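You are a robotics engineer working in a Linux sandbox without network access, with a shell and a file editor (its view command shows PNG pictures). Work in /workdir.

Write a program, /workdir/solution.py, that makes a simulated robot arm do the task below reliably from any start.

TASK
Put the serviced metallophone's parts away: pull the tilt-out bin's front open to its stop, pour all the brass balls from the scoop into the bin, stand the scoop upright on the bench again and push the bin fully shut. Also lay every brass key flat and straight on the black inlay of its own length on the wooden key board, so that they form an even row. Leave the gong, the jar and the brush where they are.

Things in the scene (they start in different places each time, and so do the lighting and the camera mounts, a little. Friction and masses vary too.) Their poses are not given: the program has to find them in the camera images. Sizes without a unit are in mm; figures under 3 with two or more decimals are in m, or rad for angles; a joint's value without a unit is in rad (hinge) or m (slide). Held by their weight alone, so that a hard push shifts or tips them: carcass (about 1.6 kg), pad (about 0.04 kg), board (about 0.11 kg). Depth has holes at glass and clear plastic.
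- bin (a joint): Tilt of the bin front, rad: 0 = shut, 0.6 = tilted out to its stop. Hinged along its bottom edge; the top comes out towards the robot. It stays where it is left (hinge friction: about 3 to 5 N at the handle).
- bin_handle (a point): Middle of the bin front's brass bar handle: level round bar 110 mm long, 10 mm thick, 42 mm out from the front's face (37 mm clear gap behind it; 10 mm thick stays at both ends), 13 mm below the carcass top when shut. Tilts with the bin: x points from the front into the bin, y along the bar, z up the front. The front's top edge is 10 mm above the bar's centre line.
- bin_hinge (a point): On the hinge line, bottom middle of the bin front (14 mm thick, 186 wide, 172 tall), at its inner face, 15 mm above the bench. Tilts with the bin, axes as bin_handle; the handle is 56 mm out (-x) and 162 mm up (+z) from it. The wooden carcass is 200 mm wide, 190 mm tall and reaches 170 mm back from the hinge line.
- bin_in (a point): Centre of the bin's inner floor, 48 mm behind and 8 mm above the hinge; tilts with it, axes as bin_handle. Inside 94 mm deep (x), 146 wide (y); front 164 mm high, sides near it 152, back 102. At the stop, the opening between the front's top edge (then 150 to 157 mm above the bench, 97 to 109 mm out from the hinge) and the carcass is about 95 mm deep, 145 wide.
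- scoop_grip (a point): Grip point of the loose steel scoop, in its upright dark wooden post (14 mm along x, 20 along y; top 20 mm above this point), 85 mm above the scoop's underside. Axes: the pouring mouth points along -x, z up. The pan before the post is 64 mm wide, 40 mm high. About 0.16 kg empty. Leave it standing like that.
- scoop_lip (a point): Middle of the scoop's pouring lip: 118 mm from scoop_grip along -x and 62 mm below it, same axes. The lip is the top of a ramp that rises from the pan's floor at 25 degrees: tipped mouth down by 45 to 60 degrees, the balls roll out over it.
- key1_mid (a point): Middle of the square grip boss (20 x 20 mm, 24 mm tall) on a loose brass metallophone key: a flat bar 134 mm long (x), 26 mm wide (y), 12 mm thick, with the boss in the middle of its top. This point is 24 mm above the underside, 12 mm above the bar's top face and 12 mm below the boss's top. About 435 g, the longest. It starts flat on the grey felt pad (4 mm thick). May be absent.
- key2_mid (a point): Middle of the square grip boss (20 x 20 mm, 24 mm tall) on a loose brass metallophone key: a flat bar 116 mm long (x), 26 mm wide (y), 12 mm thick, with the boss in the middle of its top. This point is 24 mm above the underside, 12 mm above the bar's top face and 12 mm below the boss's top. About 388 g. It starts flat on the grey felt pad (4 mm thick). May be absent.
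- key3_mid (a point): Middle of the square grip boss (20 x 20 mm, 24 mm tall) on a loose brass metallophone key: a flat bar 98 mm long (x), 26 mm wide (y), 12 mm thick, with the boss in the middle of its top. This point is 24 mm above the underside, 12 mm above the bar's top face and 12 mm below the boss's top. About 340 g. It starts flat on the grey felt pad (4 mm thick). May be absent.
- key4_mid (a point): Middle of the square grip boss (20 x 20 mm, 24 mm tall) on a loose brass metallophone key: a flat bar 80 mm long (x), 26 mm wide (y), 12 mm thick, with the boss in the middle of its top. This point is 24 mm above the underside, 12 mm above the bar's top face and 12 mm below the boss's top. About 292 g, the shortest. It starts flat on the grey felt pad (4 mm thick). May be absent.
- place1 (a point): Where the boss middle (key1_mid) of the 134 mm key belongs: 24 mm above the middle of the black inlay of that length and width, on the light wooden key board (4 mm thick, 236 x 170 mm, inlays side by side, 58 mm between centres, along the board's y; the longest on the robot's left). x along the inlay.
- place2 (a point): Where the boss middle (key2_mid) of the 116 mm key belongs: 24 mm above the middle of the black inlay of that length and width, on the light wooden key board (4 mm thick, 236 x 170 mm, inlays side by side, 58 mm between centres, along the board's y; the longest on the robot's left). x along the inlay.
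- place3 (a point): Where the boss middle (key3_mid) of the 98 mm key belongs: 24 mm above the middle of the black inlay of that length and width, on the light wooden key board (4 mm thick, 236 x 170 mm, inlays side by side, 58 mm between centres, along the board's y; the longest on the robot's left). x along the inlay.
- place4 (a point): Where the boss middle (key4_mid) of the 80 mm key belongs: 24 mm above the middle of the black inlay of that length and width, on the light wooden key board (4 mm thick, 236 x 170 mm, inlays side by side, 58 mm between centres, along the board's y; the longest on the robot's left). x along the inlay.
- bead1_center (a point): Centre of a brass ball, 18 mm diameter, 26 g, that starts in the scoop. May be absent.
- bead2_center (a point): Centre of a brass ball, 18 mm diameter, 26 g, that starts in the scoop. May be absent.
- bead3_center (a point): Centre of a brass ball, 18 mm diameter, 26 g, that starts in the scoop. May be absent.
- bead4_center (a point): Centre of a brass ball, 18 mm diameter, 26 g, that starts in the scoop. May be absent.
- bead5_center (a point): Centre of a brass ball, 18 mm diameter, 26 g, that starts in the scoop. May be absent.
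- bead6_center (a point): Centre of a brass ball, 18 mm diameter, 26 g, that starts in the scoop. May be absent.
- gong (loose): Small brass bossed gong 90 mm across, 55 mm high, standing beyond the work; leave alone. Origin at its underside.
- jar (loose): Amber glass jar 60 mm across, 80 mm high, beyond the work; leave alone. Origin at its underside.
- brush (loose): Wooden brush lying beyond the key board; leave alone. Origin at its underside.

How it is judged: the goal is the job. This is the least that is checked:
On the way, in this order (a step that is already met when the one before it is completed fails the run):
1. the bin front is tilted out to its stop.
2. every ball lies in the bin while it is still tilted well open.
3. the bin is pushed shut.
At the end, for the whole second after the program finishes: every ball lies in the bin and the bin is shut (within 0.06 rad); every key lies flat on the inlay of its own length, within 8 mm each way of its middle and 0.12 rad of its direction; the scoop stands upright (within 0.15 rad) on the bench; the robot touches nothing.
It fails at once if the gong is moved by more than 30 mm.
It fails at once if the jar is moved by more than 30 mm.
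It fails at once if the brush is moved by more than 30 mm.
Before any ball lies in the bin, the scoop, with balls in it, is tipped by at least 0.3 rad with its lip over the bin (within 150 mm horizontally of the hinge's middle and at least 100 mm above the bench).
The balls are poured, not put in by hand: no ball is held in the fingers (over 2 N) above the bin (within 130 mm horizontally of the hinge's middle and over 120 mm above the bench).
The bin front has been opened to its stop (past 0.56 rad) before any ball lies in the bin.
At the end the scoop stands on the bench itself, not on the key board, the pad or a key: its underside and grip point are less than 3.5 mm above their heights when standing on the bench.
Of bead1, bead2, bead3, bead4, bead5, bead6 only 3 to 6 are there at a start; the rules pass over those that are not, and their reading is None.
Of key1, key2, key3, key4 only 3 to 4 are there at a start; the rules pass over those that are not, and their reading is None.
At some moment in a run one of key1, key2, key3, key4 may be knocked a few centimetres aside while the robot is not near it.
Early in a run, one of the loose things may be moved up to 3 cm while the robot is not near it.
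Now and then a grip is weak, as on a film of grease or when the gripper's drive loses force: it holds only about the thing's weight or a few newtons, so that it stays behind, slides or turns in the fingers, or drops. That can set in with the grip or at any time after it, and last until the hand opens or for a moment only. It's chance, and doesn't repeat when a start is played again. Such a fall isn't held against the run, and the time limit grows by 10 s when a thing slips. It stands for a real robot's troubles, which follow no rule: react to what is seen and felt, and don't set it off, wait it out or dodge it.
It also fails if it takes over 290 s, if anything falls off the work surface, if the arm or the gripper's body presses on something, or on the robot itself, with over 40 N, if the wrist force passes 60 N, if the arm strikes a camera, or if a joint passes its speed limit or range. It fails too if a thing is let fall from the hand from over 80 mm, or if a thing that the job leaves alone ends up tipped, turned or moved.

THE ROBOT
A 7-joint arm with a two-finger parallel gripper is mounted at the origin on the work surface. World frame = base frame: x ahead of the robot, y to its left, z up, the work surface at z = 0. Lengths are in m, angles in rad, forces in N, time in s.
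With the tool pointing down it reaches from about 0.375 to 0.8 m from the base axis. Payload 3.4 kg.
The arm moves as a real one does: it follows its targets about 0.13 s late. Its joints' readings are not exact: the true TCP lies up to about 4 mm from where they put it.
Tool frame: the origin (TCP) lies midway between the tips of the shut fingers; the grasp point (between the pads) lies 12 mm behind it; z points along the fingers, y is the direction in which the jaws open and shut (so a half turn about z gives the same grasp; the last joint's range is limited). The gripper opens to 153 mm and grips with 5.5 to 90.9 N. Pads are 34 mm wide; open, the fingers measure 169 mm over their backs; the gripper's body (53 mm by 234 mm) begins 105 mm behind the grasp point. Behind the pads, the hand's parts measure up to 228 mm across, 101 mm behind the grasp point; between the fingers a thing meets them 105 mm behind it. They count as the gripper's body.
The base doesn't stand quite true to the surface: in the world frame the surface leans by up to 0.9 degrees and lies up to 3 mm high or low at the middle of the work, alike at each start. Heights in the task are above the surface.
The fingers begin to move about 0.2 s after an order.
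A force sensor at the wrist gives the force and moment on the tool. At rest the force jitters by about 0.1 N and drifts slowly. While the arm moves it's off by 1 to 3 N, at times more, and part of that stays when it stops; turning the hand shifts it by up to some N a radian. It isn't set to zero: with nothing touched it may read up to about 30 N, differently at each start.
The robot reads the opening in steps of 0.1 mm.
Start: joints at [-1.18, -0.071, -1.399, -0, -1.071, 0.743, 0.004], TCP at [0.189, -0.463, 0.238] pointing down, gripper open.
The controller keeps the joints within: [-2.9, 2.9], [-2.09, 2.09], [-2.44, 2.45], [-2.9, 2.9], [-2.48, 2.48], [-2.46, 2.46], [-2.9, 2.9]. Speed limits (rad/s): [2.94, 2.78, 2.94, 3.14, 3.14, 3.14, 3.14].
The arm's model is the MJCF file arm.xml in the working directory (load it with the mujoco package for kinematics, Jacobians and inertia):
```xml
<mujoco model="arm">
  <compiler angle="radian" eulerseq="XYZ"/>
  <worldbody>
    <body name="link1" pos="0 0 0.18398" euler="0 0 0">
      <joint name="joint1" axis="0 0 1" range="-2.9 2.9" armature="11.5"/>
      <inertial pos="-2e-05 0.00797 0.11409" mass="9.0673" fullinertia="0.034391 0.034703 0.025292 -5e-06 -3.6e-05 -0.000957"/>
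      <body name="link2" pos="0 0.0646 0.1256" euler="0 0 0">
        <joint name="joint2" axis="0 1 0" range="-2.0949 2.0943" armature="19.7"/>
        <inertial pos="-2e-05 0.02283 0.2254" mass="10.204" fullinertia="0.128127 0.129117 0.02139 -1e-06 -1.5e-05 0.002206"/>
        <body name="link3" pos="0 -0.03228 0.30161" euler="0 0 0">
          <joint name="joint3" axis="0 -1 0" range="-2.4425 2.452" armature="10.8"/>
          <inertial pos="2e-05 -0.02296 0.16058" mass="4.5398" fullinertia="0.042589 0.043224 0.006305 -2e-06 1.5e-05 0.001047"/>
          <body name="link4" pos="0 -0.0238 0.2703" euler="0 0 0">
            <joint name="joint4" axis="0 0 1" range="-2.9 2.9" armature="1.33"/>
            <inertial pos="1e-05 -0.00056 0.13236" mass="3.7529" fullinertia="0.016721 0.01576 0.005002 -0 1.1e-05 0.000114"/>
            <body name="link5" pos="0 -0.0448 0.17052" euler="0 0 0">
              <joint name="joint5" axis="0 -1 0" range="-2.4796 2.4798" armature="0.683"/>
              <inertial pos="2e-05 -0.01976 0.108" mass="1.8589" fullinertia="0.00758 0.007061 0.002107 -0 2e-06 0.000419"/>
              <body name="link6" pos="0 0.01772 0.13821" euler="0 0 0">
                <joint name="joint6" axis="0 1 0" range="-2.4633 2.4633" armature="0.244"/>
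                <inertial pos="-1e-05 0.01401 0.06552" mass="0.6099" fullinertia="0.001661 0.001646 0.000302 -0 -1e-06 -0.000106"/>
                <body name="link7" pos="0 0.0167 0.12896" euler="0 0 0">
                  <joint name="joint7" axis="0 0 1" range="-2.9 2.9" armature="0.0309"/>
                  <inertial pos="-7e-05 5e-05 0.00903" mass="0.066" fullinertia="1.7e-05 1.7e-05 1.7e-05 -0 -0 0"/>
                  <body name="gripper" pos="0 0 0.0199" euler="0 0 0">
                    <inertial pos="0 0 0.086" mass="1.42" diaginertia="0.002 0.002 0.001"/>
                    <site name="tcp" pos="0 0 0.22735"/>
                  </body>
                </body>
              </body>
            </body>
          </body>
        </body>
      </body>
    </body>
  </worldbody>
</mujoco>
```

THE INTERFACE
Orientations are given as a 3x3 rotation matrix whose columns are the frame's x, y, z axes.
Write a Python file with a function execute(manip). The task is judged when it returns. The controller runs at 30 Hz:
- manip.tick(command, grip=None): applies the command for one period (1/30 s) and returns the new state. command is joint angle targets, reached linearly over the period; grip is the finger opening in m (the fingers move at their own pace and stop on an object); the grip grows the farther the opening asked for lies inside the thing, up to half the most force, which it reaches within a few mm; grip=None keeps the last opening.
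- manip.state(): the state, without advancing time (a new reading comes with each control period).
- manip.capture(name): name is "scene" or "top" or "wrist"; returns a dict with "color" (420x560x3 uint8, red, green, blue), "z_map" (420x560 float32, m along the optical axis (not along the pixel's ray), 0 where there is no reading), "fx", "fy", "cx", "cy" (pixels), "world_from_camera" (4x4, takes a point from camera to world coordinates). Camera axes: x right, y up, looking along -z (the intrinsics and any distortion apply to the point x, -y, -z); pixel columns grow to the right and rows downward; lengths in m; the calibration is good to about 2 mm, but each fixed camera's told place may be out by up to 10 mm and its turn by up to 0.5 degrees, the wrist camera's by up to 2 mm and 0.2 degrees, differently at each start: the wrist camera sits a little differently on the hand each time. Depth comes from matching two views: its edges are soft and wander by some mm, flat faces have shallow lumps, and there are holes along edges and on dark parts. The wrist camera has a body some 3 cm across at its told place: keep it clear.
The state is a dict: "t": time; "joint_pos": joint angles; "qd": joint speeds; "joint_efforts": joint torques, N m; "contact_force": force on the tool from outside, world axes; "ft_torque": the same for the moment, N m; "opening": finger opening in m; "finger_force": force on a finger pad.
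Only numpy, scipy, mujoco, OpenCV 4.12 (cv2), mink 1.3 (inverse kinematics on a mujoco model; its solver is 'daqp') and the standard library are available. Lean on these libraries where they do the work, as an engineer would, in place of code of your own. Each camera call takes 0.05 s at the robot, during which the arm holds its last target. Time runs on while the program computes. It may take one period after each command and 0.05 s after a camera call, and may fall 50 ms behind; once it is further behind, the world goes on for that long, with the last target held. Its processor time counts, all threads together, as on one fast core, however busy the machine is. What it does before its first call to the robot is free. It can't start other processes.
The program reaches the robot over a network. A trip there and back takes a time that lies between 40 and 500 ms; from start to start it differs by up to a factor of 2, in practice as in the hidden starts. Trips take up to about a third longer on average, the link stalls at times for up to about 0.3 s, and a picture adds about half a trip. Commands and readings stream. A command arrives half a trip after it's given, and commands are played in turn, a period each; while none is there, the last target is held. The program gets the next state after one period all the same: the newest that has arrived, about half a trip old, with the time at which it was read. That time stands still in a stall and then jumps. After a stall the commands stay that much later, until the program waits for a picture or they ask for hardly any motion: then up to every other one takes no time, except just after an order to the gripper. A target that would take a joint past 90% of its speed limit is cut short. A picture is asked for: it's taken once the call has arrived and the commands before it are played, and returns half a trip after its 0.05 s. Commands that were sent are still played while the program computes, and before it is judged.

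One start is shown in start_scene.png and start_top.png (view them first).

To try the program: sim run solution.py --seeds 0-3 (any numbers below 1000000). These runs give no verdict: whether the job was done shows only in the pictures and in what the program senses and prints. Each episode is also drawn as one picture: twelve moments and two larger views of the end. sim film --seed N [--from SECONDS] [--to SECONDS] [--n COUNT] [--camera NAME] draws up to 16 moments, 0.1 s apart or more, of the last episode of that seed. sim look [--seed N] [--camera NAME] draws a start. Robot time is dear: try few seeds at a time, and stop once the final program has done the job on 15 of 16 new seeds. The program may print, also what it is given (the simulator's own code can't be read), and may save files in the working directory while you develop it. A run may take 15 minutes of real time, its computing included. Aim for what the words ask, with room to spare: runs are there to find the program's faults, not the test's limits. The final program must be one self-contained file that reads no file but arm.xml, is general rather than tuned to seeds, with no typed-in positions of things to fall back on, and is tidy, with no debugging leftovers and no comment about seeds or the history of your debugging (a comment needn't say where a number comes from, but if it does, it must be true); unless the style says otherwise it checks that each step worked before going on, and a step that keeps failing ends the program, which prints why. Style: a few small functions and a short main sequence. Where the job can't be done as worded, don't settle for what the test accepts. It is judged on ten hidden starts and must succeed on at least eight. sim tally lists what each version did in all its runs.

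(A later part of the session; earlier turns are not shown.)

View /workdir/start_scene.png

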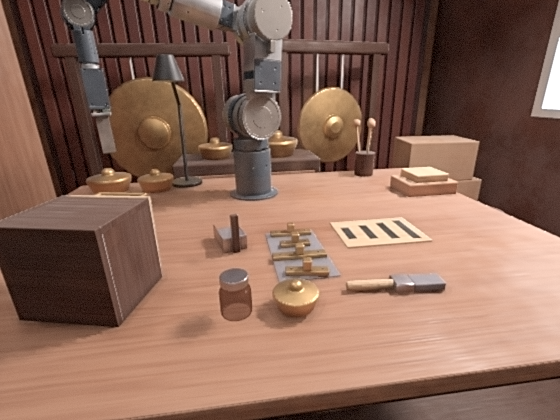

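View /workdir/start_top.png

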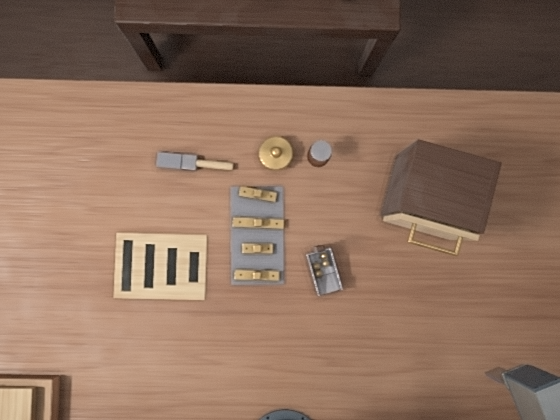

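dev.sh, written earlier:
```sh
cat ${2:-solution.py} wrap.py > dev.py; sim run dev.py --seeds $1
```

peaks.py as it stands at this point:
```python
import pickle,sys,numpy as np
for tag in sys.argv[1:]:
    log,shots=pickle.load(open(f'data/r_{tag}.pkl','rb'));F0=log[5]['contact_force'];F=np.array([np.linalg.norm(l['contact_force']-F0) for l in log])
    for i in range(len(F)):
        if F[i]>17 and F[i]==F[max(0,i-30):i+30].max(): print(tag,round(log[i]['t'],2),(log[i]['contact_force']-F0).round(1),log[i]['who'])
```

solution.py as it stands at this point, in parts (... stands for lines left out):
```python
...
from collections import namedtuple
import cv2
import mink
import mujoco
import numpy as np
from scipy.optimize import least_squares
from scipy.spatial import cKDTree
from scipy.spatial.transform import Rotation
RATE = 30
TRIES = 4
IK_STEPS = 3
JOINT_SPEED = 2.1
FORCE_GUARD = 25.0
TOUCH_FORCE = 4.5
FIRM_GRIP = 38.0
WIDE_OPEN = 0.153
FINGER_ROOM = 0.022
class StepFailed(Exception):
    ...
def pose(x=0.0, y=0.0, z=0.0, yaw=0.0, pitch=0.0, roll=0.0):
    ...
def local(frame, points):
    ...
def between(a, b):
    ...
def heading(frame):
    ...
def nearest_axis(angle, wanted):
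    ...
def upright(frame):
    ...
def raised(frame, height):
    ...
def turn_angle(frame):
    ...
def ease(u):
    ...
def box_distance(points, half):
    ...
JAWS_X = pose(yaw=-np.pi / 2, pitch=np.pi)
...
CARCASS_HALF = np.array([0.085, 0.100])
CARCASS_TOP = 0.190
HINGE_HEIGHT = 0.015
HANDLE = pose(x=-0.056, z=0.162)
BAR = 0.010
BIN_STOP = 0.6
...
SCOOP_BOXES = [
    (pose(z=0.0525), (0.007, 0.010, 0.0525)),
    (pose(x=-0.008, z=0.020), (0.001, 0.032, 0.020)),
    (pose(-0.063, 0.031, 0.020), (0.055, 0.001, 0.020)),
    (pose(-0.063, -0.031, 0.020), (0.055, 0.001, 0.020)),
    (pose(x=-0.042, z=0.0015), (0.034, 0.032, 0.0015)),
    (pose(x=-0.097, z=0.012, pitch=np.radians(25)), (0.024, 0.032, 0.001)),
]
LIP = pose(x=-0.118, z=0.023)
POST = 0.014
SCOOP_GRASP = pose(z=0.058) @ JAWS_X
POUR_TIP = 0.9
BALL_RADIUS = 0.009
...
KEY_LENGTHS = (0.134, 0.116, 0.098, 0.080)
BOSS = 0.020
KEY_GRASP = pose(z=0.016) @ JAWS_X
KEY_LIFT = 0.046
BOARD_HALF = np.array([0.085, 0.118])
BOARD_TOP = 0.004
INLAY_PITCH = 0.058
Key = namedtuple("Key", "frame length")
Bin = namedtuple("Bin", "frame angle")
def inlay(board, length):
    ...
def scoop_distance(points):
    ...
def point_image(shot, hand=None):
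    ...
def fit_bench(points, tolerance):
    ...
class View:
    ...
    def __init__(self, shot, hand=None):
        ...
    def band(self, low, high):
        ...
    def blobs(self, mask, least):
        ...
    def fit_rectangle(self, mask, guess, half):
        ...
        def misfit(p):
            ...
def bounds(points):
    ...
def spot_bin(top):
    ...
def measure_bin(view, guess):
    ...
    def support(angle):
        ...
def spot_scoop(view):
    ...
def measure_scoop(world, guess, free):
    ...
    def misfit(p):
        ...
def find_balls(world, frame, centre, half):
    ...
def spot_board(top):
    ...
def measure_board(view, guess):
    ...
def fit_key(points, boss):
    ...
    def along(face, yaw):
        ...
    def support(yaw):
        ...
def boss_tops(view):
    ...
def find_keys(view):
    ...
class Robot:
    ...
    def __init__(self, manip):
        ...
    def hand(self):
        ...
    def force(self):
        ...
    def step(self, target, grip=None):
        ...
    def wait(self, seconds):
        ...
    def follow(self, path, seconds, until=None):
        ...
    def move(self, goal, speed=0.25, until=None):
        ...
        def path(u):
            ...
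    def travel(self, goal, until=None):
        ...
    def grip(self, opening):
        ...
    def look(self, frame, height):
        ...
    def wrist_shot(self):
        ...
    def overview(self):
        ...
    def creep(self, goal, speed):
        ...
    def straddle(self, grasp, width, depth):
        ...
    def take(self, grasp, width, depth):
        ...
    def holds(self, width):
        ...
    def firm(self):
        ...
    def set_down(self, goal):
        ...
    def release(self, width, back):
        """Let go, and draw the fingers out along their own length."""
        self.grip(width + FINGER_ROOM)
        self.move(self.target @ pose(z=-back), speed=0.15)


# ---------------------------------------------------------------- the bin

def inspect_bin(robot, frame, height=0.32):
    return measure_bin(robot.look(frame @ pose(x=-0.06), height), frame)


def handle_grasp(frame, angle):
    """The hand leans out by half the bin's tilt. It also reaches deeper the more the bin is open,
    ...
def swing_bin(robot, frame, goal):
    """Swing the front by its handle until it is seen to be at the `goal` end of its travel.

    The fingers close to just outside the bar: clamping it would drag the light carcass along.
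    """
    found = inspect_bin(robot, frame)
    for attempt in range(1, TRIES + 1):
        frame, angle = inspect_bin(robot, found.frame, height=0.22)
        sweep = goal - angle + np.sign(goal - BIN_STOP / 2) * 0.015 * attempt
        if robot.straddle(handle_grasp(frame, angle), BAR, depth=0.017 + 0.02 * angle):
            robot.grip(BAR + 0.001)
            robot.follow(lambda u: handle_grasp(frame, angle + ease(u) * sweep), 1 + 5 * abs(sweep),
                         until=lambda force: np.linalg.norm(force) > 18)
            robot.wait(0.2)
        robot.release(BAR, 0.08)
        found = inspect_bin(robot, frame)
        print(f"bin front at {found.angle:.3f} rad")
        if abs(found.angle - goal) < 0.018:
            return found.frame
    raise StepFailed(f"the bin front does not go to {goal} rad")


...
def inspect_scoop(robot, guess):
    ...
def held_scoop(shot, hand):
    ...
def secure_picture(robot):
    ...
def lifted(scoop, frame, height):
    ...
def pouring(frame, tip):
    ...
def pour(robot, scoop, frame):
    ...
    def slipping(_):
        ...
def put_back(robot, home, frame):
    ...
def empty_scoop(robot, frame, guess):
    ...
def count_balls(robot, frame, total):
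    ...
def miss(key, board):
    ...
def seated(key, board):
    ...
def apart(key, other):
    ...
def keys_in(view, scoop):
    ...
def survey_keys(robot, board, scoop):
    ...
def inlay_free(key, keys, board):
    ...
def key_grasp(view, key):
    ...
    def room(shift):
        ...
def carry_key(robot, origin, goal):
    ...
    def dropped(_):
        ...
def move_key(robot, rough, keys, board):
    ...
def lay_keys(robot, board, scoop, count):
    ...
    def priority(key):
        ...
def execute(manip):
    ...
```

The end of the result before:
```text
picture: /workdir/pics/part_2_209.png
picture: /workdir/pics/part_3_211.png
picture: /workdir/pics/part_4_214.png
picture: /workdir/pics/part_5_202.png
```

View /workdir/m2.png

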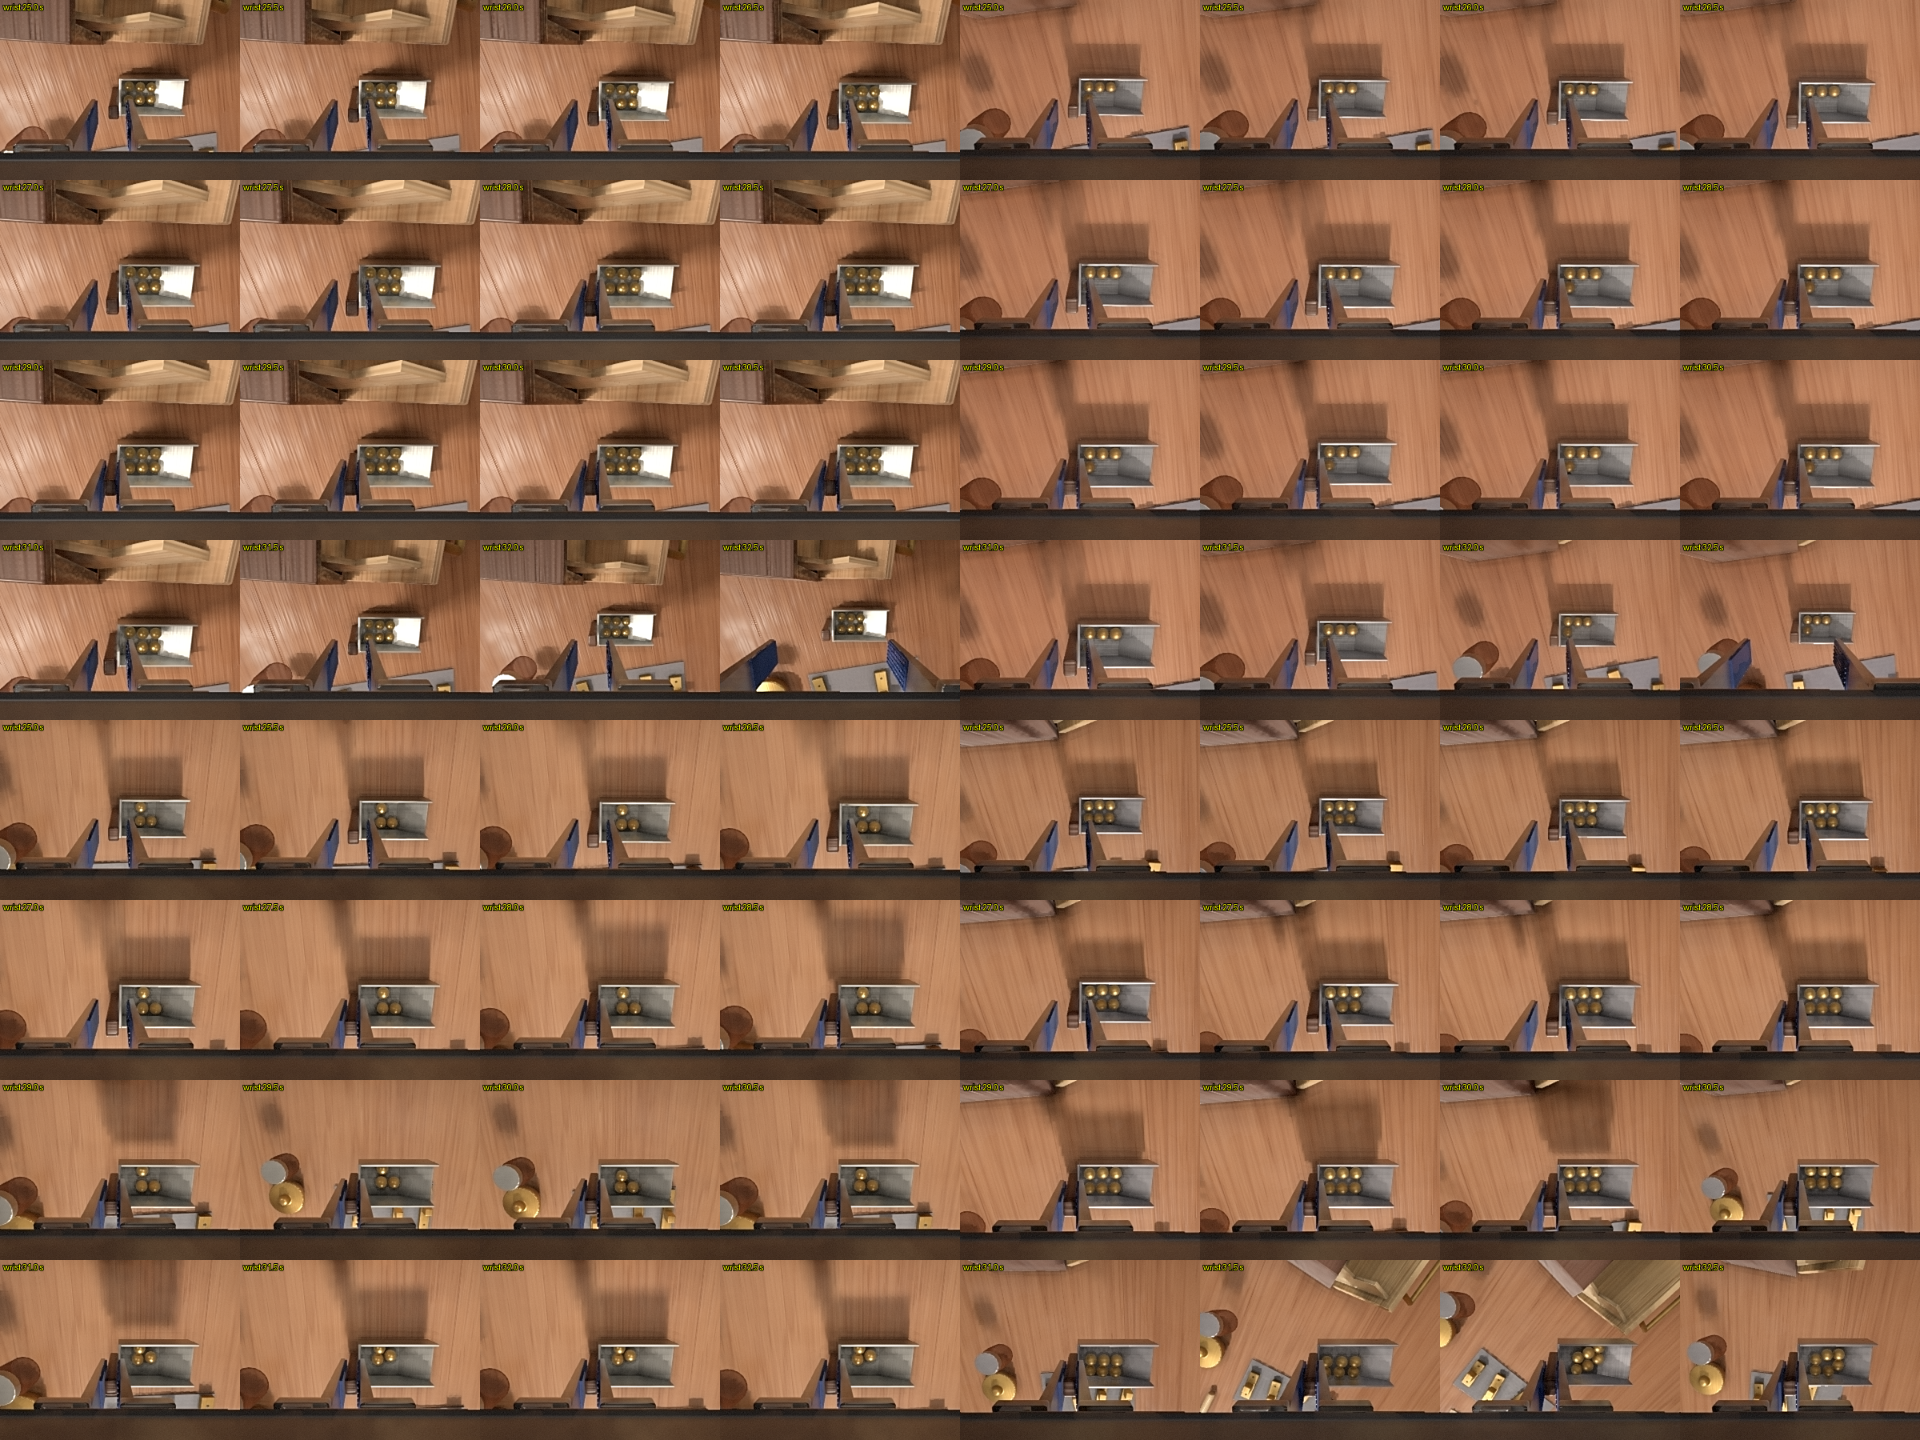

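```bash
cd /workdir; sim tally | tail -25; mkdir -p scratch; mv an*.py e*.py t*.py ik*.py inj*.py probe*.py plot.py peaks.py shots.py wrap.py dev.py dev.sh m.png m2.png a.png 48243.png 52161.png data scratch/ 2>/dev/null; rm -rf __pycache__; ls; wc -l solution.py; grep -n "print\|open(" solution.py; awk 'length>120' solution.py
```

```text
version 1, probe0.py: 1 runs, on seeds 0; peak wrist force 0 N, highest fall 0 mm, largest shift of a thing to be left alone 0 mm
version 2, probe1.py: 3 runs, on seeds 1-3; peak wrist force 4 N, highest fall 0 mm, largest shift of a thing to be left alone 0 mm
version 3, dev.py: 1 runs, on seeds 1; peak wrist force 32 N, highest fall 127 mm, largest shift of a thing to be left alone 0 mm
version 4, dev.py: 6 runs, on seeds 2-7; peak wrist force 50 N, highest fall 127 mm, largest shift of a thing to be left alone 0 mm
version 5, dev.py: 4 runs, on seeds 2-3,5-6; peak wrist force 18 N, highest fall 115 mm, largest shift of a thing to be left alone 0 mm
version 6, dev.py: 4 runs, on seeds 2-3,5-6; peak wrist force 16 N, highest fall 103 mm, largest shift of a thing to be left alone 0 mm
version 7, dev.py: 10 runs, on seeds 10-19; peak wrist force 21 N, highest fall 120 mm, largest shift of a thing to be left alone 0 mm
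version 8, dev.py: 3 runs, on seeds 1,10,18; peak wrist force 14 N, highest fall 96 mm, largest shift of a thing to be left alone 0 mm
version 9, dev.py: 2 runs, on seeds 1,10; peak wrist force 22 N, highest fall 123 mm, largest shift of a thing to be left alone 0 mm
version 10, probe2.py: 30 runs, on seeds 100-129; peak wrist force 0 N, highest fall 0 mm, largest shift of a thing to be left alone 0 mm
version 11, solution.py as it stands: 16 runs, on seeds 200-215; peak wrist force 21 N, highest fall 138 mm, largest shift of a thing to be left alone 0 mm
arm.xml
pics
scratch
solution.py
start_scene.png
start_top.png
770 solution.py
534:        print(f"bin front at {found.angle:.3f} rad")
625:        print("scoop", "poured" if poured else "slipped or was obstructed")
638:        print(f"{seen} of {total} balls seen in the bin")
723:    print(f"{key.length * 1000:.0f} mm key", "laid" if arrived else "slipped or was obstructed")
749:            print(f"{len(keys)} keys on their inlays, within {worst[:2].max() * 1000:.1f} mm and {worst[3]:.3f} rad")
768:        print("done")
770:        print("stopped:", reason)
```

```bash
cd /workdir; cat > scratch/pour.py <<'E'
import sys;sys.path.insert(0,'/workdir')
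from solution import *
def q(T): return Rotation.from_matrix(T[:3,:3]).as_quat(scalar_first=True)
def box(T,h,n): return '<geom name="%s" type="box" size="%f %f %f" pos="%f %f %f" quat="%f %f %f %f"/>'%(n,*h,*T[:3,3],*q(T))
B=pose(pitch=-.6)
binb=[(B@pose(-.007,0,.086),(.007,.093,.086)),(B@pose(.05,0,.004),(.05,.08,.004)),(B@pose(.098,0,.055),(.003,.08,.055)),(pose(.085,0,.168),(.085,.1,.007))]
for s in(1,-1): binb+=[(B@pose(.025,s*.077,.08),(.025,.004,.08)),(B@pose(.07,s*.077,.06),(.03,.004,.06)),(pose(.085,s*.094,.08),(.085,.006,.095))]
def model(rf):
  return mujoco.MjModel.from_xml_string(f'''<mujoco><option timestep=".001" cone="elliptic"/><default><geom friction=".4 .002 {rf}" condim="6" solref=".005 1"/></default><worldbody>
{"".join(box(T,h,f"b{i}") for i,(T,h) in enumerate(binb))}<body name="m" mocap="true"/><body name="s" gravcomp="1"><freejoint/>{"".join(box(T,h,f"s{i}") for i,(T,h) in enumerate(SCOOP_BOXES))}</body>
{'<body><freejoint/><geom type="sphere" size=".009" mass=".026"/></body>'*6}</worldbody><equality><weld body1="m" body2="s" solref=".003 1" solimp=".99 .999 .001"/></equality></mujoco>''')
M=[model(r) for r in(1e-5,1e-4,4e-4)]
def run(path,T,rng):
    m=M[rng.integers(3)];d=mujoco.MjData(m);E=pose(*rng.uniform(-.003,.003,2),rng.uniform(-.002,.002));S=E@path(0)
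    d.qpos[:3]=S[:3,3];d.qpos[3:7]=q(S)
    for i in range(6): d.qpos[7+7*i:10+7*i]=(S@pose(-.02-.0205*(i//2)+rng.uniform(-.001,.001),(i%2-.5)*.024+rng.uniform(-.003,.003),.0125))[:3,3]
    top=np.zeros(6)-1;fall=0;clear=1;g0=m.ngeom-6;imp=0
    for k in range(int((T+1.2)*1000)):
        if k%10==0: S=E@path(min(k/1000/T,1));d.mocap_pos[0]=S[:3,3];d.mocap_quat[0]=q(S)
        mujoco.mj_step(m,d);z=d.qpos[9::7];c=d.contact.geom;t=np.zeros(m.ngeom,bool);t[c[c.min(1)<g0].ravel()]=True;t=t[g0:]
        top=np.where(t,z,np.maximum(top,z));fall=max(fall,(top-z).max())
        if k%100==0: clear=min(clear,min(mujoco.mj_geomDistance(m,d,a,len(binb)+b,.03,None) for a in range(len(binb)) for b in range(6)))
    P=d.qpos[7:].reshape(6,7)[:,:3];return fall*1e3,clear*1e3,int(((abs(P[:,2]-.03)<.05)&(abs(P[:,1])<.073)).sum())
def mk(x,y,z1,roll,z0=.185):
    def path(u):
        tip=.9*ease(u);k=min(tip/.4,1)
        return pose(x,y,z0+(z1-z0)*k,yaw=np.pi/2)@pose(roll=roll*min(tip/.25,1))@pose(pitch=-tip)@np.linalg.inv(LIP)
    return path
if __name__=='__main__':
  for a in eval(sys.argv[1]):
    rng=np.random.default_rng(0);R=np.array([run(mk(*a[:4]),a[4],rng) for _ in range(8)]);print(a,'fall',R[:,0].round(),'clear',R[:,1].min().round(1),'in',R[:,2].min())
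E
python scratch/pour.py "[(-.05,.03,.16,0,3.2),(-.05,.03,.16,-.25,3.2),(-.05,.02,.155,-.3,4.5),(-.045,.02,.15,-.3,4.5),(-.055,.02,.16,-.3,4.5),(-.05,.02,.155,-.45,4.5)]"
```

```text
(-0.05, 0.03, 0.16, 0, 3.2) fall [143. 136. 148. 133. 108. 113. 138. 143.] clear -5.9 in 6.0
(-0.05, 0.03, 0.16, -0.25, 3.2) fall [117.  68. 143. 120. 148. 149. 143. 133.] clear -5.4 in 6.0
(-0.05, 0.02, 0.155, -0.3, 4.5) fall [ 90.  57.  91. 132.  53. 129. 127.  93.] clear -8.3 in 6.0
(-0.045, 0.02, 0.15, -0.3, 4.5) fall [ 51.  64. 115.  55.  61.  69.  64.  83.] clear -12.7 in 6.0
(-0.055, 0.02, 0.16, -0.3, 4.5) fall [ 97.  51.  71. 131.  54. 137. 134. 134.] clear -3.6 in 6.0
(-0.05, 0.02, 0.155, -0.45, 4.5) fall [ 97. 138.  53. 140.  63.  64. 139.  73.] clear -7.6 in 6.0
```

```bash
cd /workdir/scratch; cp ../arm.xml .; cat > g.py <<'E'
import sys;sys.path.insert(0,'/workdir')
exec(open('t3.py').read().split("log,shots")[0])
Ps=[];Qs=[]
for tag in('52161','48243','50627'):
    log,shots=pickle.load(open(f'data/r_{tag}.pkl','rb'));b=spot_bin(View([s for s in shots if s['name']=='top'][0]));P=[]
    for s in shots:
        if 'inspect_bin' in s['who'] or 'count' in s['who']:
            v=View(s,fk(s['q']));B=measure_bin(v,b);b=B.frame
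            if B.angle>.55:P.append(local(b,v.world).reshape(-1,3))
    P=np.vstack(P);Ps.append(P[np.isfinite(P[:,0])])
a=plot([P[(abs(abs(P[:,1])-.077)<.006)][:,[0,2]] for P in Ps],[-.04,.11],4000)
c=plot([P[(abs(P[:,1])<.03)][:,[0,2]] for P in Ps],[-.04,.11],4000)
e=plot([P[(P[:,0]>-.08)&(P[:,0]<-.01)][:,1:] for P in Ps],[0.02,.11],4000)
cv2.imwrite('m.png',np.vstack([np.hstack([a,c]),np.hstack([e,e*0])]))
E
python g.py
```

View /workdir/scratch/m.png

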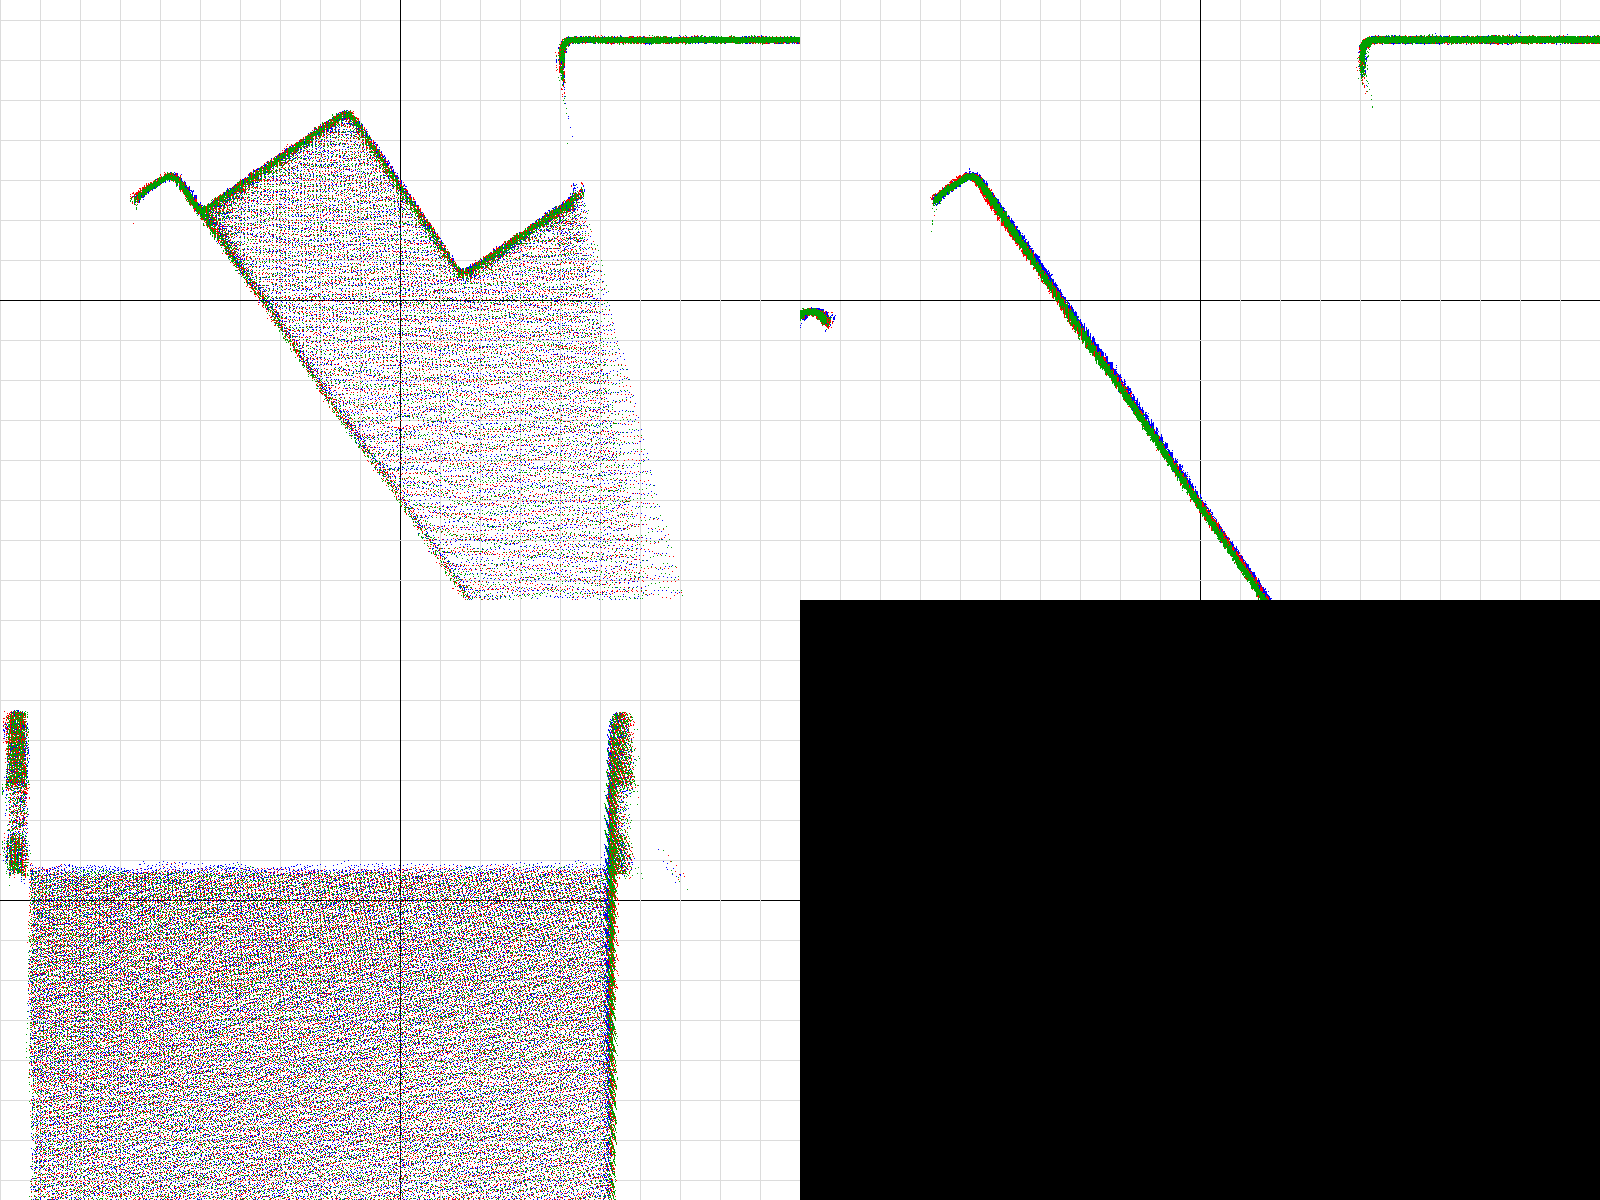

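```bash
cd /workdir; sed -i 's/(B@pose(.025,s\*.077,.08),(.025,.004,.08)),(B@pose(.07,s\*.077,.06),(.03,.004,.06))/(B@pose(.0225,s*.076,.08),(.0225,.003,.08)),(B@pose(.07,s*.076,.055),(.03,.003,.055))/' scratch/pour.py
cat > scratch/opt.py <<'E'
import sys;sys.path.insert(0,'/workdir/scratch')
from pour import *
from multiprocessing import Pool
m=M[0];d=mujoco.MjData(m)
def clr(S):
    d.qpos[:3]=S[:3,3];d.qpos[3:7]=q(S);mujoco.mj_kinematics(m,d)
    return min(mujoco.mj_geomDistance(m,d,a,len(binb)+b,.03,None) for a in range(len(binb)) for b in range(6))
def P(x,y,z,roll,tip,yaw=0): return pose(x,y,z,yaw=np.pi/2+yaw)@pose(roll=roll)@pose(pitch=-tip)@np.linalg.inv(LIP)
def zmin(x,y,roll,tip,yaw,c=.008):
    z=.215
    while clr(P(x,y,z-.001,roll,tip,yaw))>c and z>.09: z-=.001
    return z
def job(a):
    x,y,roll,yaw=a;tips=[0,.15,.3,.4,.5,.7,.9];rl=lambda t:roll*min(t/.3,1);Z=[zmin(x,y,rl(t),t,yaw) for t in tips]
    def path(u):
        t=np.interp(u,[0,.25,.8,1],[0,.3,.65,.9]);return P(x,y,np.interp(t,tips,Z),rl(t),t,yaw)
    rng=np.random.default_rng(0);R=np.array([run(path,5,rng) for _ in range(8)])
    return a,np.round(np.array(Z)*1e3).astype(int).tolist(),R[:,0].round().astype(int).tolist(),R[:,1].min().round(1).item(),R[:,2].min().item()
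if __name__=='__main__':
    print('old',[round(clr(mk(-.05,.03,.16,0)(u))*1e3,1) for u in np.linspace(0,1,11)])
    for r in Pool(4).imap(job,[(x,y,r,w) for x in(-.045,-.052) for y in(0,-.02) for r in(0,-.3,-.5) for w in(0,-.15)]): print(*r)
E
OMP_NUM_THREADS=1 python scratch/opt.py
```

```text
old [4.5, 0.0, 0.0, 0.0, -0.5, 0.0, 8.0, 13.2, 14.1, 0.0, 14.6]
(-0.045, 0, 0, 0) [196, 195, 189, 195, 176, 187, 169] [130, 137, 126, 153, 136, 159, 152, 156] 0.0 6.0
(-0.045, 0, 0, -0.15) [215, 211, 196, 199, 198, 194, 191] [141, 178, 171, 147, 146, 176, 180, 172] 0.0 6.0
(-0.045, 0, -0.3, 0) [196, 198, 192, 185, 184, 169, 175] [71, 75, 76, 73, 76, 78, 82, 76] 0.0 6.0
(-0.045, 0, -0.3, -0.15) [215, 203, 215, 215, 192, 211, 181] [105, 105, 103, 101, 107, 106, 103, 108] 0.0 6.0
(-0.045, 0, -0.5, 0) [196, 195, 199, 193, 185, 179, 178] [141, 118, 109, 162, 88, 116, 113, 160] 0.0 6.0
(-0.045, 0, -0.5, -0.15) [215, 213, 190, 193, 188, 180, 175] [162, 112, 99, 161, 155, 112, 110, 113] 0.0 6.0
(-0.045, -0.02, 0, 0) [201, 197, 184, 176, 173, 170, 188] [124, 128, 146, 129, 150, 133, 149, 128] 0.0 6.0
(-0.045, -0.02, 0, -0.15) [211, 209, 203, 196, 183, 190, 187] [139, 132, 128, 160, 134, 131, 160, 133] 0.0 6.0
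(-0.045, -0.02, -0.3, 0) [201, 191, 188, 185, 184, 181, 180] [83, 87, 81, 86, 87, 83, 86, 89] 0.0 6.0
(-0.045, -0.02, -0.3, -0.15) [211, 202, 215, 215, 195, 186, 208] [80, 88, 82, 88, 86, 88, 87, 90] 0.0 6.0
(-0.045, -0.02, -0.5, 0) [201, 198, 196, 183, 192, 193, 177] [121, 126, 121, 133, 106, 128, 126, 146] 0.0 6.0
(-0.045, -0.02, -0.5, -0.15) [211, 209, 199, 187, 193, 180, 175] [124, 106, 104, 132, 93, 110, 108, 123] 0.0 6.0
(-0.052, 0, 0, 0) [198, 193, 180, 183, 184, 183, 182] [124, 129, 160, 131, 130, 133, 131, 137] 0.0 6.0
(-0.052, 0, 0, -0.15) [205, 206, 197, 201, 190, 184, 184] [169, 127, 166, 129, 170, 170, 163, 128] 0.0 6.0
(-0.052, 0, -0.3, 0) [198, 186, 184, 180, 185, 180, 178] [74, 71, 72, 70, 73, 75, 75, 74] 0.0 6.0
(-0.052, 0, -0.3, -0.15) [205, 208, 194, 187, 186, 182, 173] [71, 70, 69, 72, 70, 73, 74, 72] 0.0 6.0
(-0.052, 0, -0.5, 0) [198, 195, 187, 183, 187, 183, 175] [139, 107, 117, 127, 102, 110, 106, 121] 0.0 6.0
(-0.052, 0, -0.5, -0.15) [205, 206, 196, 191, 187, 186, 185] [137, 107, 149, 172, 111, 107, 104, 142] 0.0 6.0
(-0.052, -0.02, 0, 0) [194, 196, 185, 173, 173, 164, 188] [111, 144, 150, 153, 117, 153, 121, 116] 0.0 6.0
(-0.052, -0.02, 0, -0.15) [206, 209, 204, 194, 201, 194, 178] [133, 167, 146, 140, 139, 142, 148, 137] 0.0 6.0
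(-0.052, -0.02, -0.3, 0) [194, 189, 187, 180, 184, 181, 178] [70, 76, 72, 75, 77, 76, 78, 76] 0.0 6.0
(-0.052, -0.02, -0.3, -0.15) [206, 201, 187, 184, 185, 182, 180] [66, 66, 65, 73, 70, 73, 71, 71] 0.0 6.0
(-0.052, -0.02, -0.5, 0) [194, 182, 185, 187, 189, 185, 185] [123, 113, 103, 159, 109, 115, 137, 145] 0.0 6.0
(-0.052, -0.02, -0.5, -0.15) [206, 202, 197, 186, 185, 186, 183] [109, 105, 96, 134, 115, 105, 104, 102] 0.0 6.0
```

```bash
cd /workdir; python - <<'E'
s=open('scratch/pour.py').read()
s=s.replace("def run(",'''def edges(bs):
    P=[]
    for T,h in bs:
        for a in range(3):
            for s1 in(1,-1):
                for s2 in(1,-1):
                    n=int(h[a]*2/.003)+2;p=np.zeros((n,3));p[:,a]=np.linspace(-h[a],h[a],n);p[:,(a+1)%3]=s1*h[(a+1)%3];p[:,(a+2)%3]=s2*h[(a+2)%3];P.append(p@T[:3,:3].T+T[:3,3])
    return np.vstack(P)
ES=edges(SCOOP_BOXES);EB=edges(binb);EB=EB[EB[:,2]>.11]
def clr(S):
    p=ES@S[:3,:3].T+S[:3,3]
    return min(min(box_distance(local(T,p),h).min() for T,h in binb),scoop_distance(local(S,EB)).min())
def run(''')
s=s.replace("clear=min(clear,min(mujoco.mj_geomDistance(m,d,a,len(binb)+b,.03,None) for a in range(len(binb)) for b in range(6)))","clear=min(clear,clr(S))").replace("k%100==0","k%200==0")
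open('scratch/pour.py','w').write(s)
s=open('scratch/opt.py').read()
s=s[:s.index('def clr')]+s[s.index('def P('):]
s=s.replace("c=.008","c=.01").replace("x in(-.045,-.052) for y in(0,-.02) for r in(0,-.3,-.5) for w in(0,-.15)","x in(-.047,-.052,-.057) for y in(.015,-.005) for r in(-.15,-.22,-.3) for w in(0,)")
open('scratch/opt.py','w').write(s)
E
OMP_NUM_THREADS=1 python scratch/opt.py
```

```text
old [np.float64(4.5), np.float64(4.4), np.float64(3.5), np.float64(1.8), np.float64(-0.4), np.float64(0.3), np.float64(8.0), np.float64(13.2), np.float64(14.1), np.float64(14.5), np.float64(14.6)]
(-0.047, 0.015, -0.15, 0) [191, 183, 176, 170, 165, 153, 149] [57, 55, 54, 58, 62, 59, 55, 51] 7.1 6.0
(-0.047, 0.015, -0.22, 0) [191, 183, 176, 171, 165, 154, 149] [54, 58, 53, 62, 60, 129, 64, 55] 7.0 6.0
(-0.047, 0.015, -0.3, 0) [191, 184, 188, 172, 166, 154, 149] [55, 62, 54, 60, 57, 64, 62, 55] 6.9 6.0
(-0.047, -0.005, -0.15, 0) [191, 180, 169, 162, 154, 151, 149] [52, 48, 51, 54, 57, 52, 49, 49] 7.6 6.0
(-0.047, -0.005, -0.22, 0) [191, 180, 170, 162, 154, 151, 149] [47, 53, 50, 61, 51, 60, 52, 54] 7.2 6.0
(-0.047, -0.005, -0.3, 0) [191, 181, 188, 163, 155, 150, 149] [48, 56, 50, 57, 51, 55, 52, 54] 7.1 6.0
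(-0.052, 0.015, -0.15, 0) [191, 183, 175, 170, 164, 159, 156] [54, 50, 52, 49, 60, 59, 58, 45] 7.4 6.0
(-0.052, 0.015, -0.22, 0) [191, 183, 175, 170, 164, 158, 156] [48, 54, 48, 53, 53, 72, 54, 50] 7.1 6.0
(-0.052, 0.015, -0.3, 0) [191, 183, 176, 170, 165, 158, 156] [47, 56, 50, 59, 53, 55, 54, 52] 7.2 6.0
(-0.052, -0.005, -0.15, 0) [191, 180, 169, 162, 161, 159, 156] [53, 49, 50, 59, 57, 56, 49, 42] 7.9 6.0
(-0.052, -0.005, -0.22, 0) [191, 180, 169, 161, 160, 158, 156] [46, 51, 49, 48, 55, 54, 53, 57] 7.4 6.0
(-0.052, -0.005, -0.3, 0) [191, 180, 169, 161, 159, 158, 156] [47, 53, 51, 53, 54, 58, 52, 51] 7.1 6.0
(-0.057, 0.015, -0.15, 0) [191, 182, 174, 169, 168, 166, 164] [52, 46, 47, 55, 58, 56, 46, 41] 7.8 6.0
(-0.057, 0.015, -0.22, 0) [191, 182, 174, 169, 167, 166, 164] [51, 50, 49, 48, 52, 55, 55, 51] 7.7 6.0
(-0.057, 0.015, -0.3, 0) [191, 182, 174, 169, 166, 165, 163] [52, 54, 47, 49, 56, 53, 54, 52] 7.4 6.0
(-0.057, -0.005, -0.15, 0) [191, 179, 169, 169, 168, 166, 164] [50, 50, 51, 57, 58, 48, 52, 47] 7.8 6.0
(-0.057, -0.005, -0.22, 0) [191, 179, 169, 168, 167, 166, 164] [48, 53, 48, 51, 57, 54, 52, 54] 7.8 6.0
(-0.057, -0.005, -0.3, 0) [191, 179, 168, 167, 166, 165, 163] [47, 56, 49, 54, 55, 55, 54, 52] 7.8 6.0
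```

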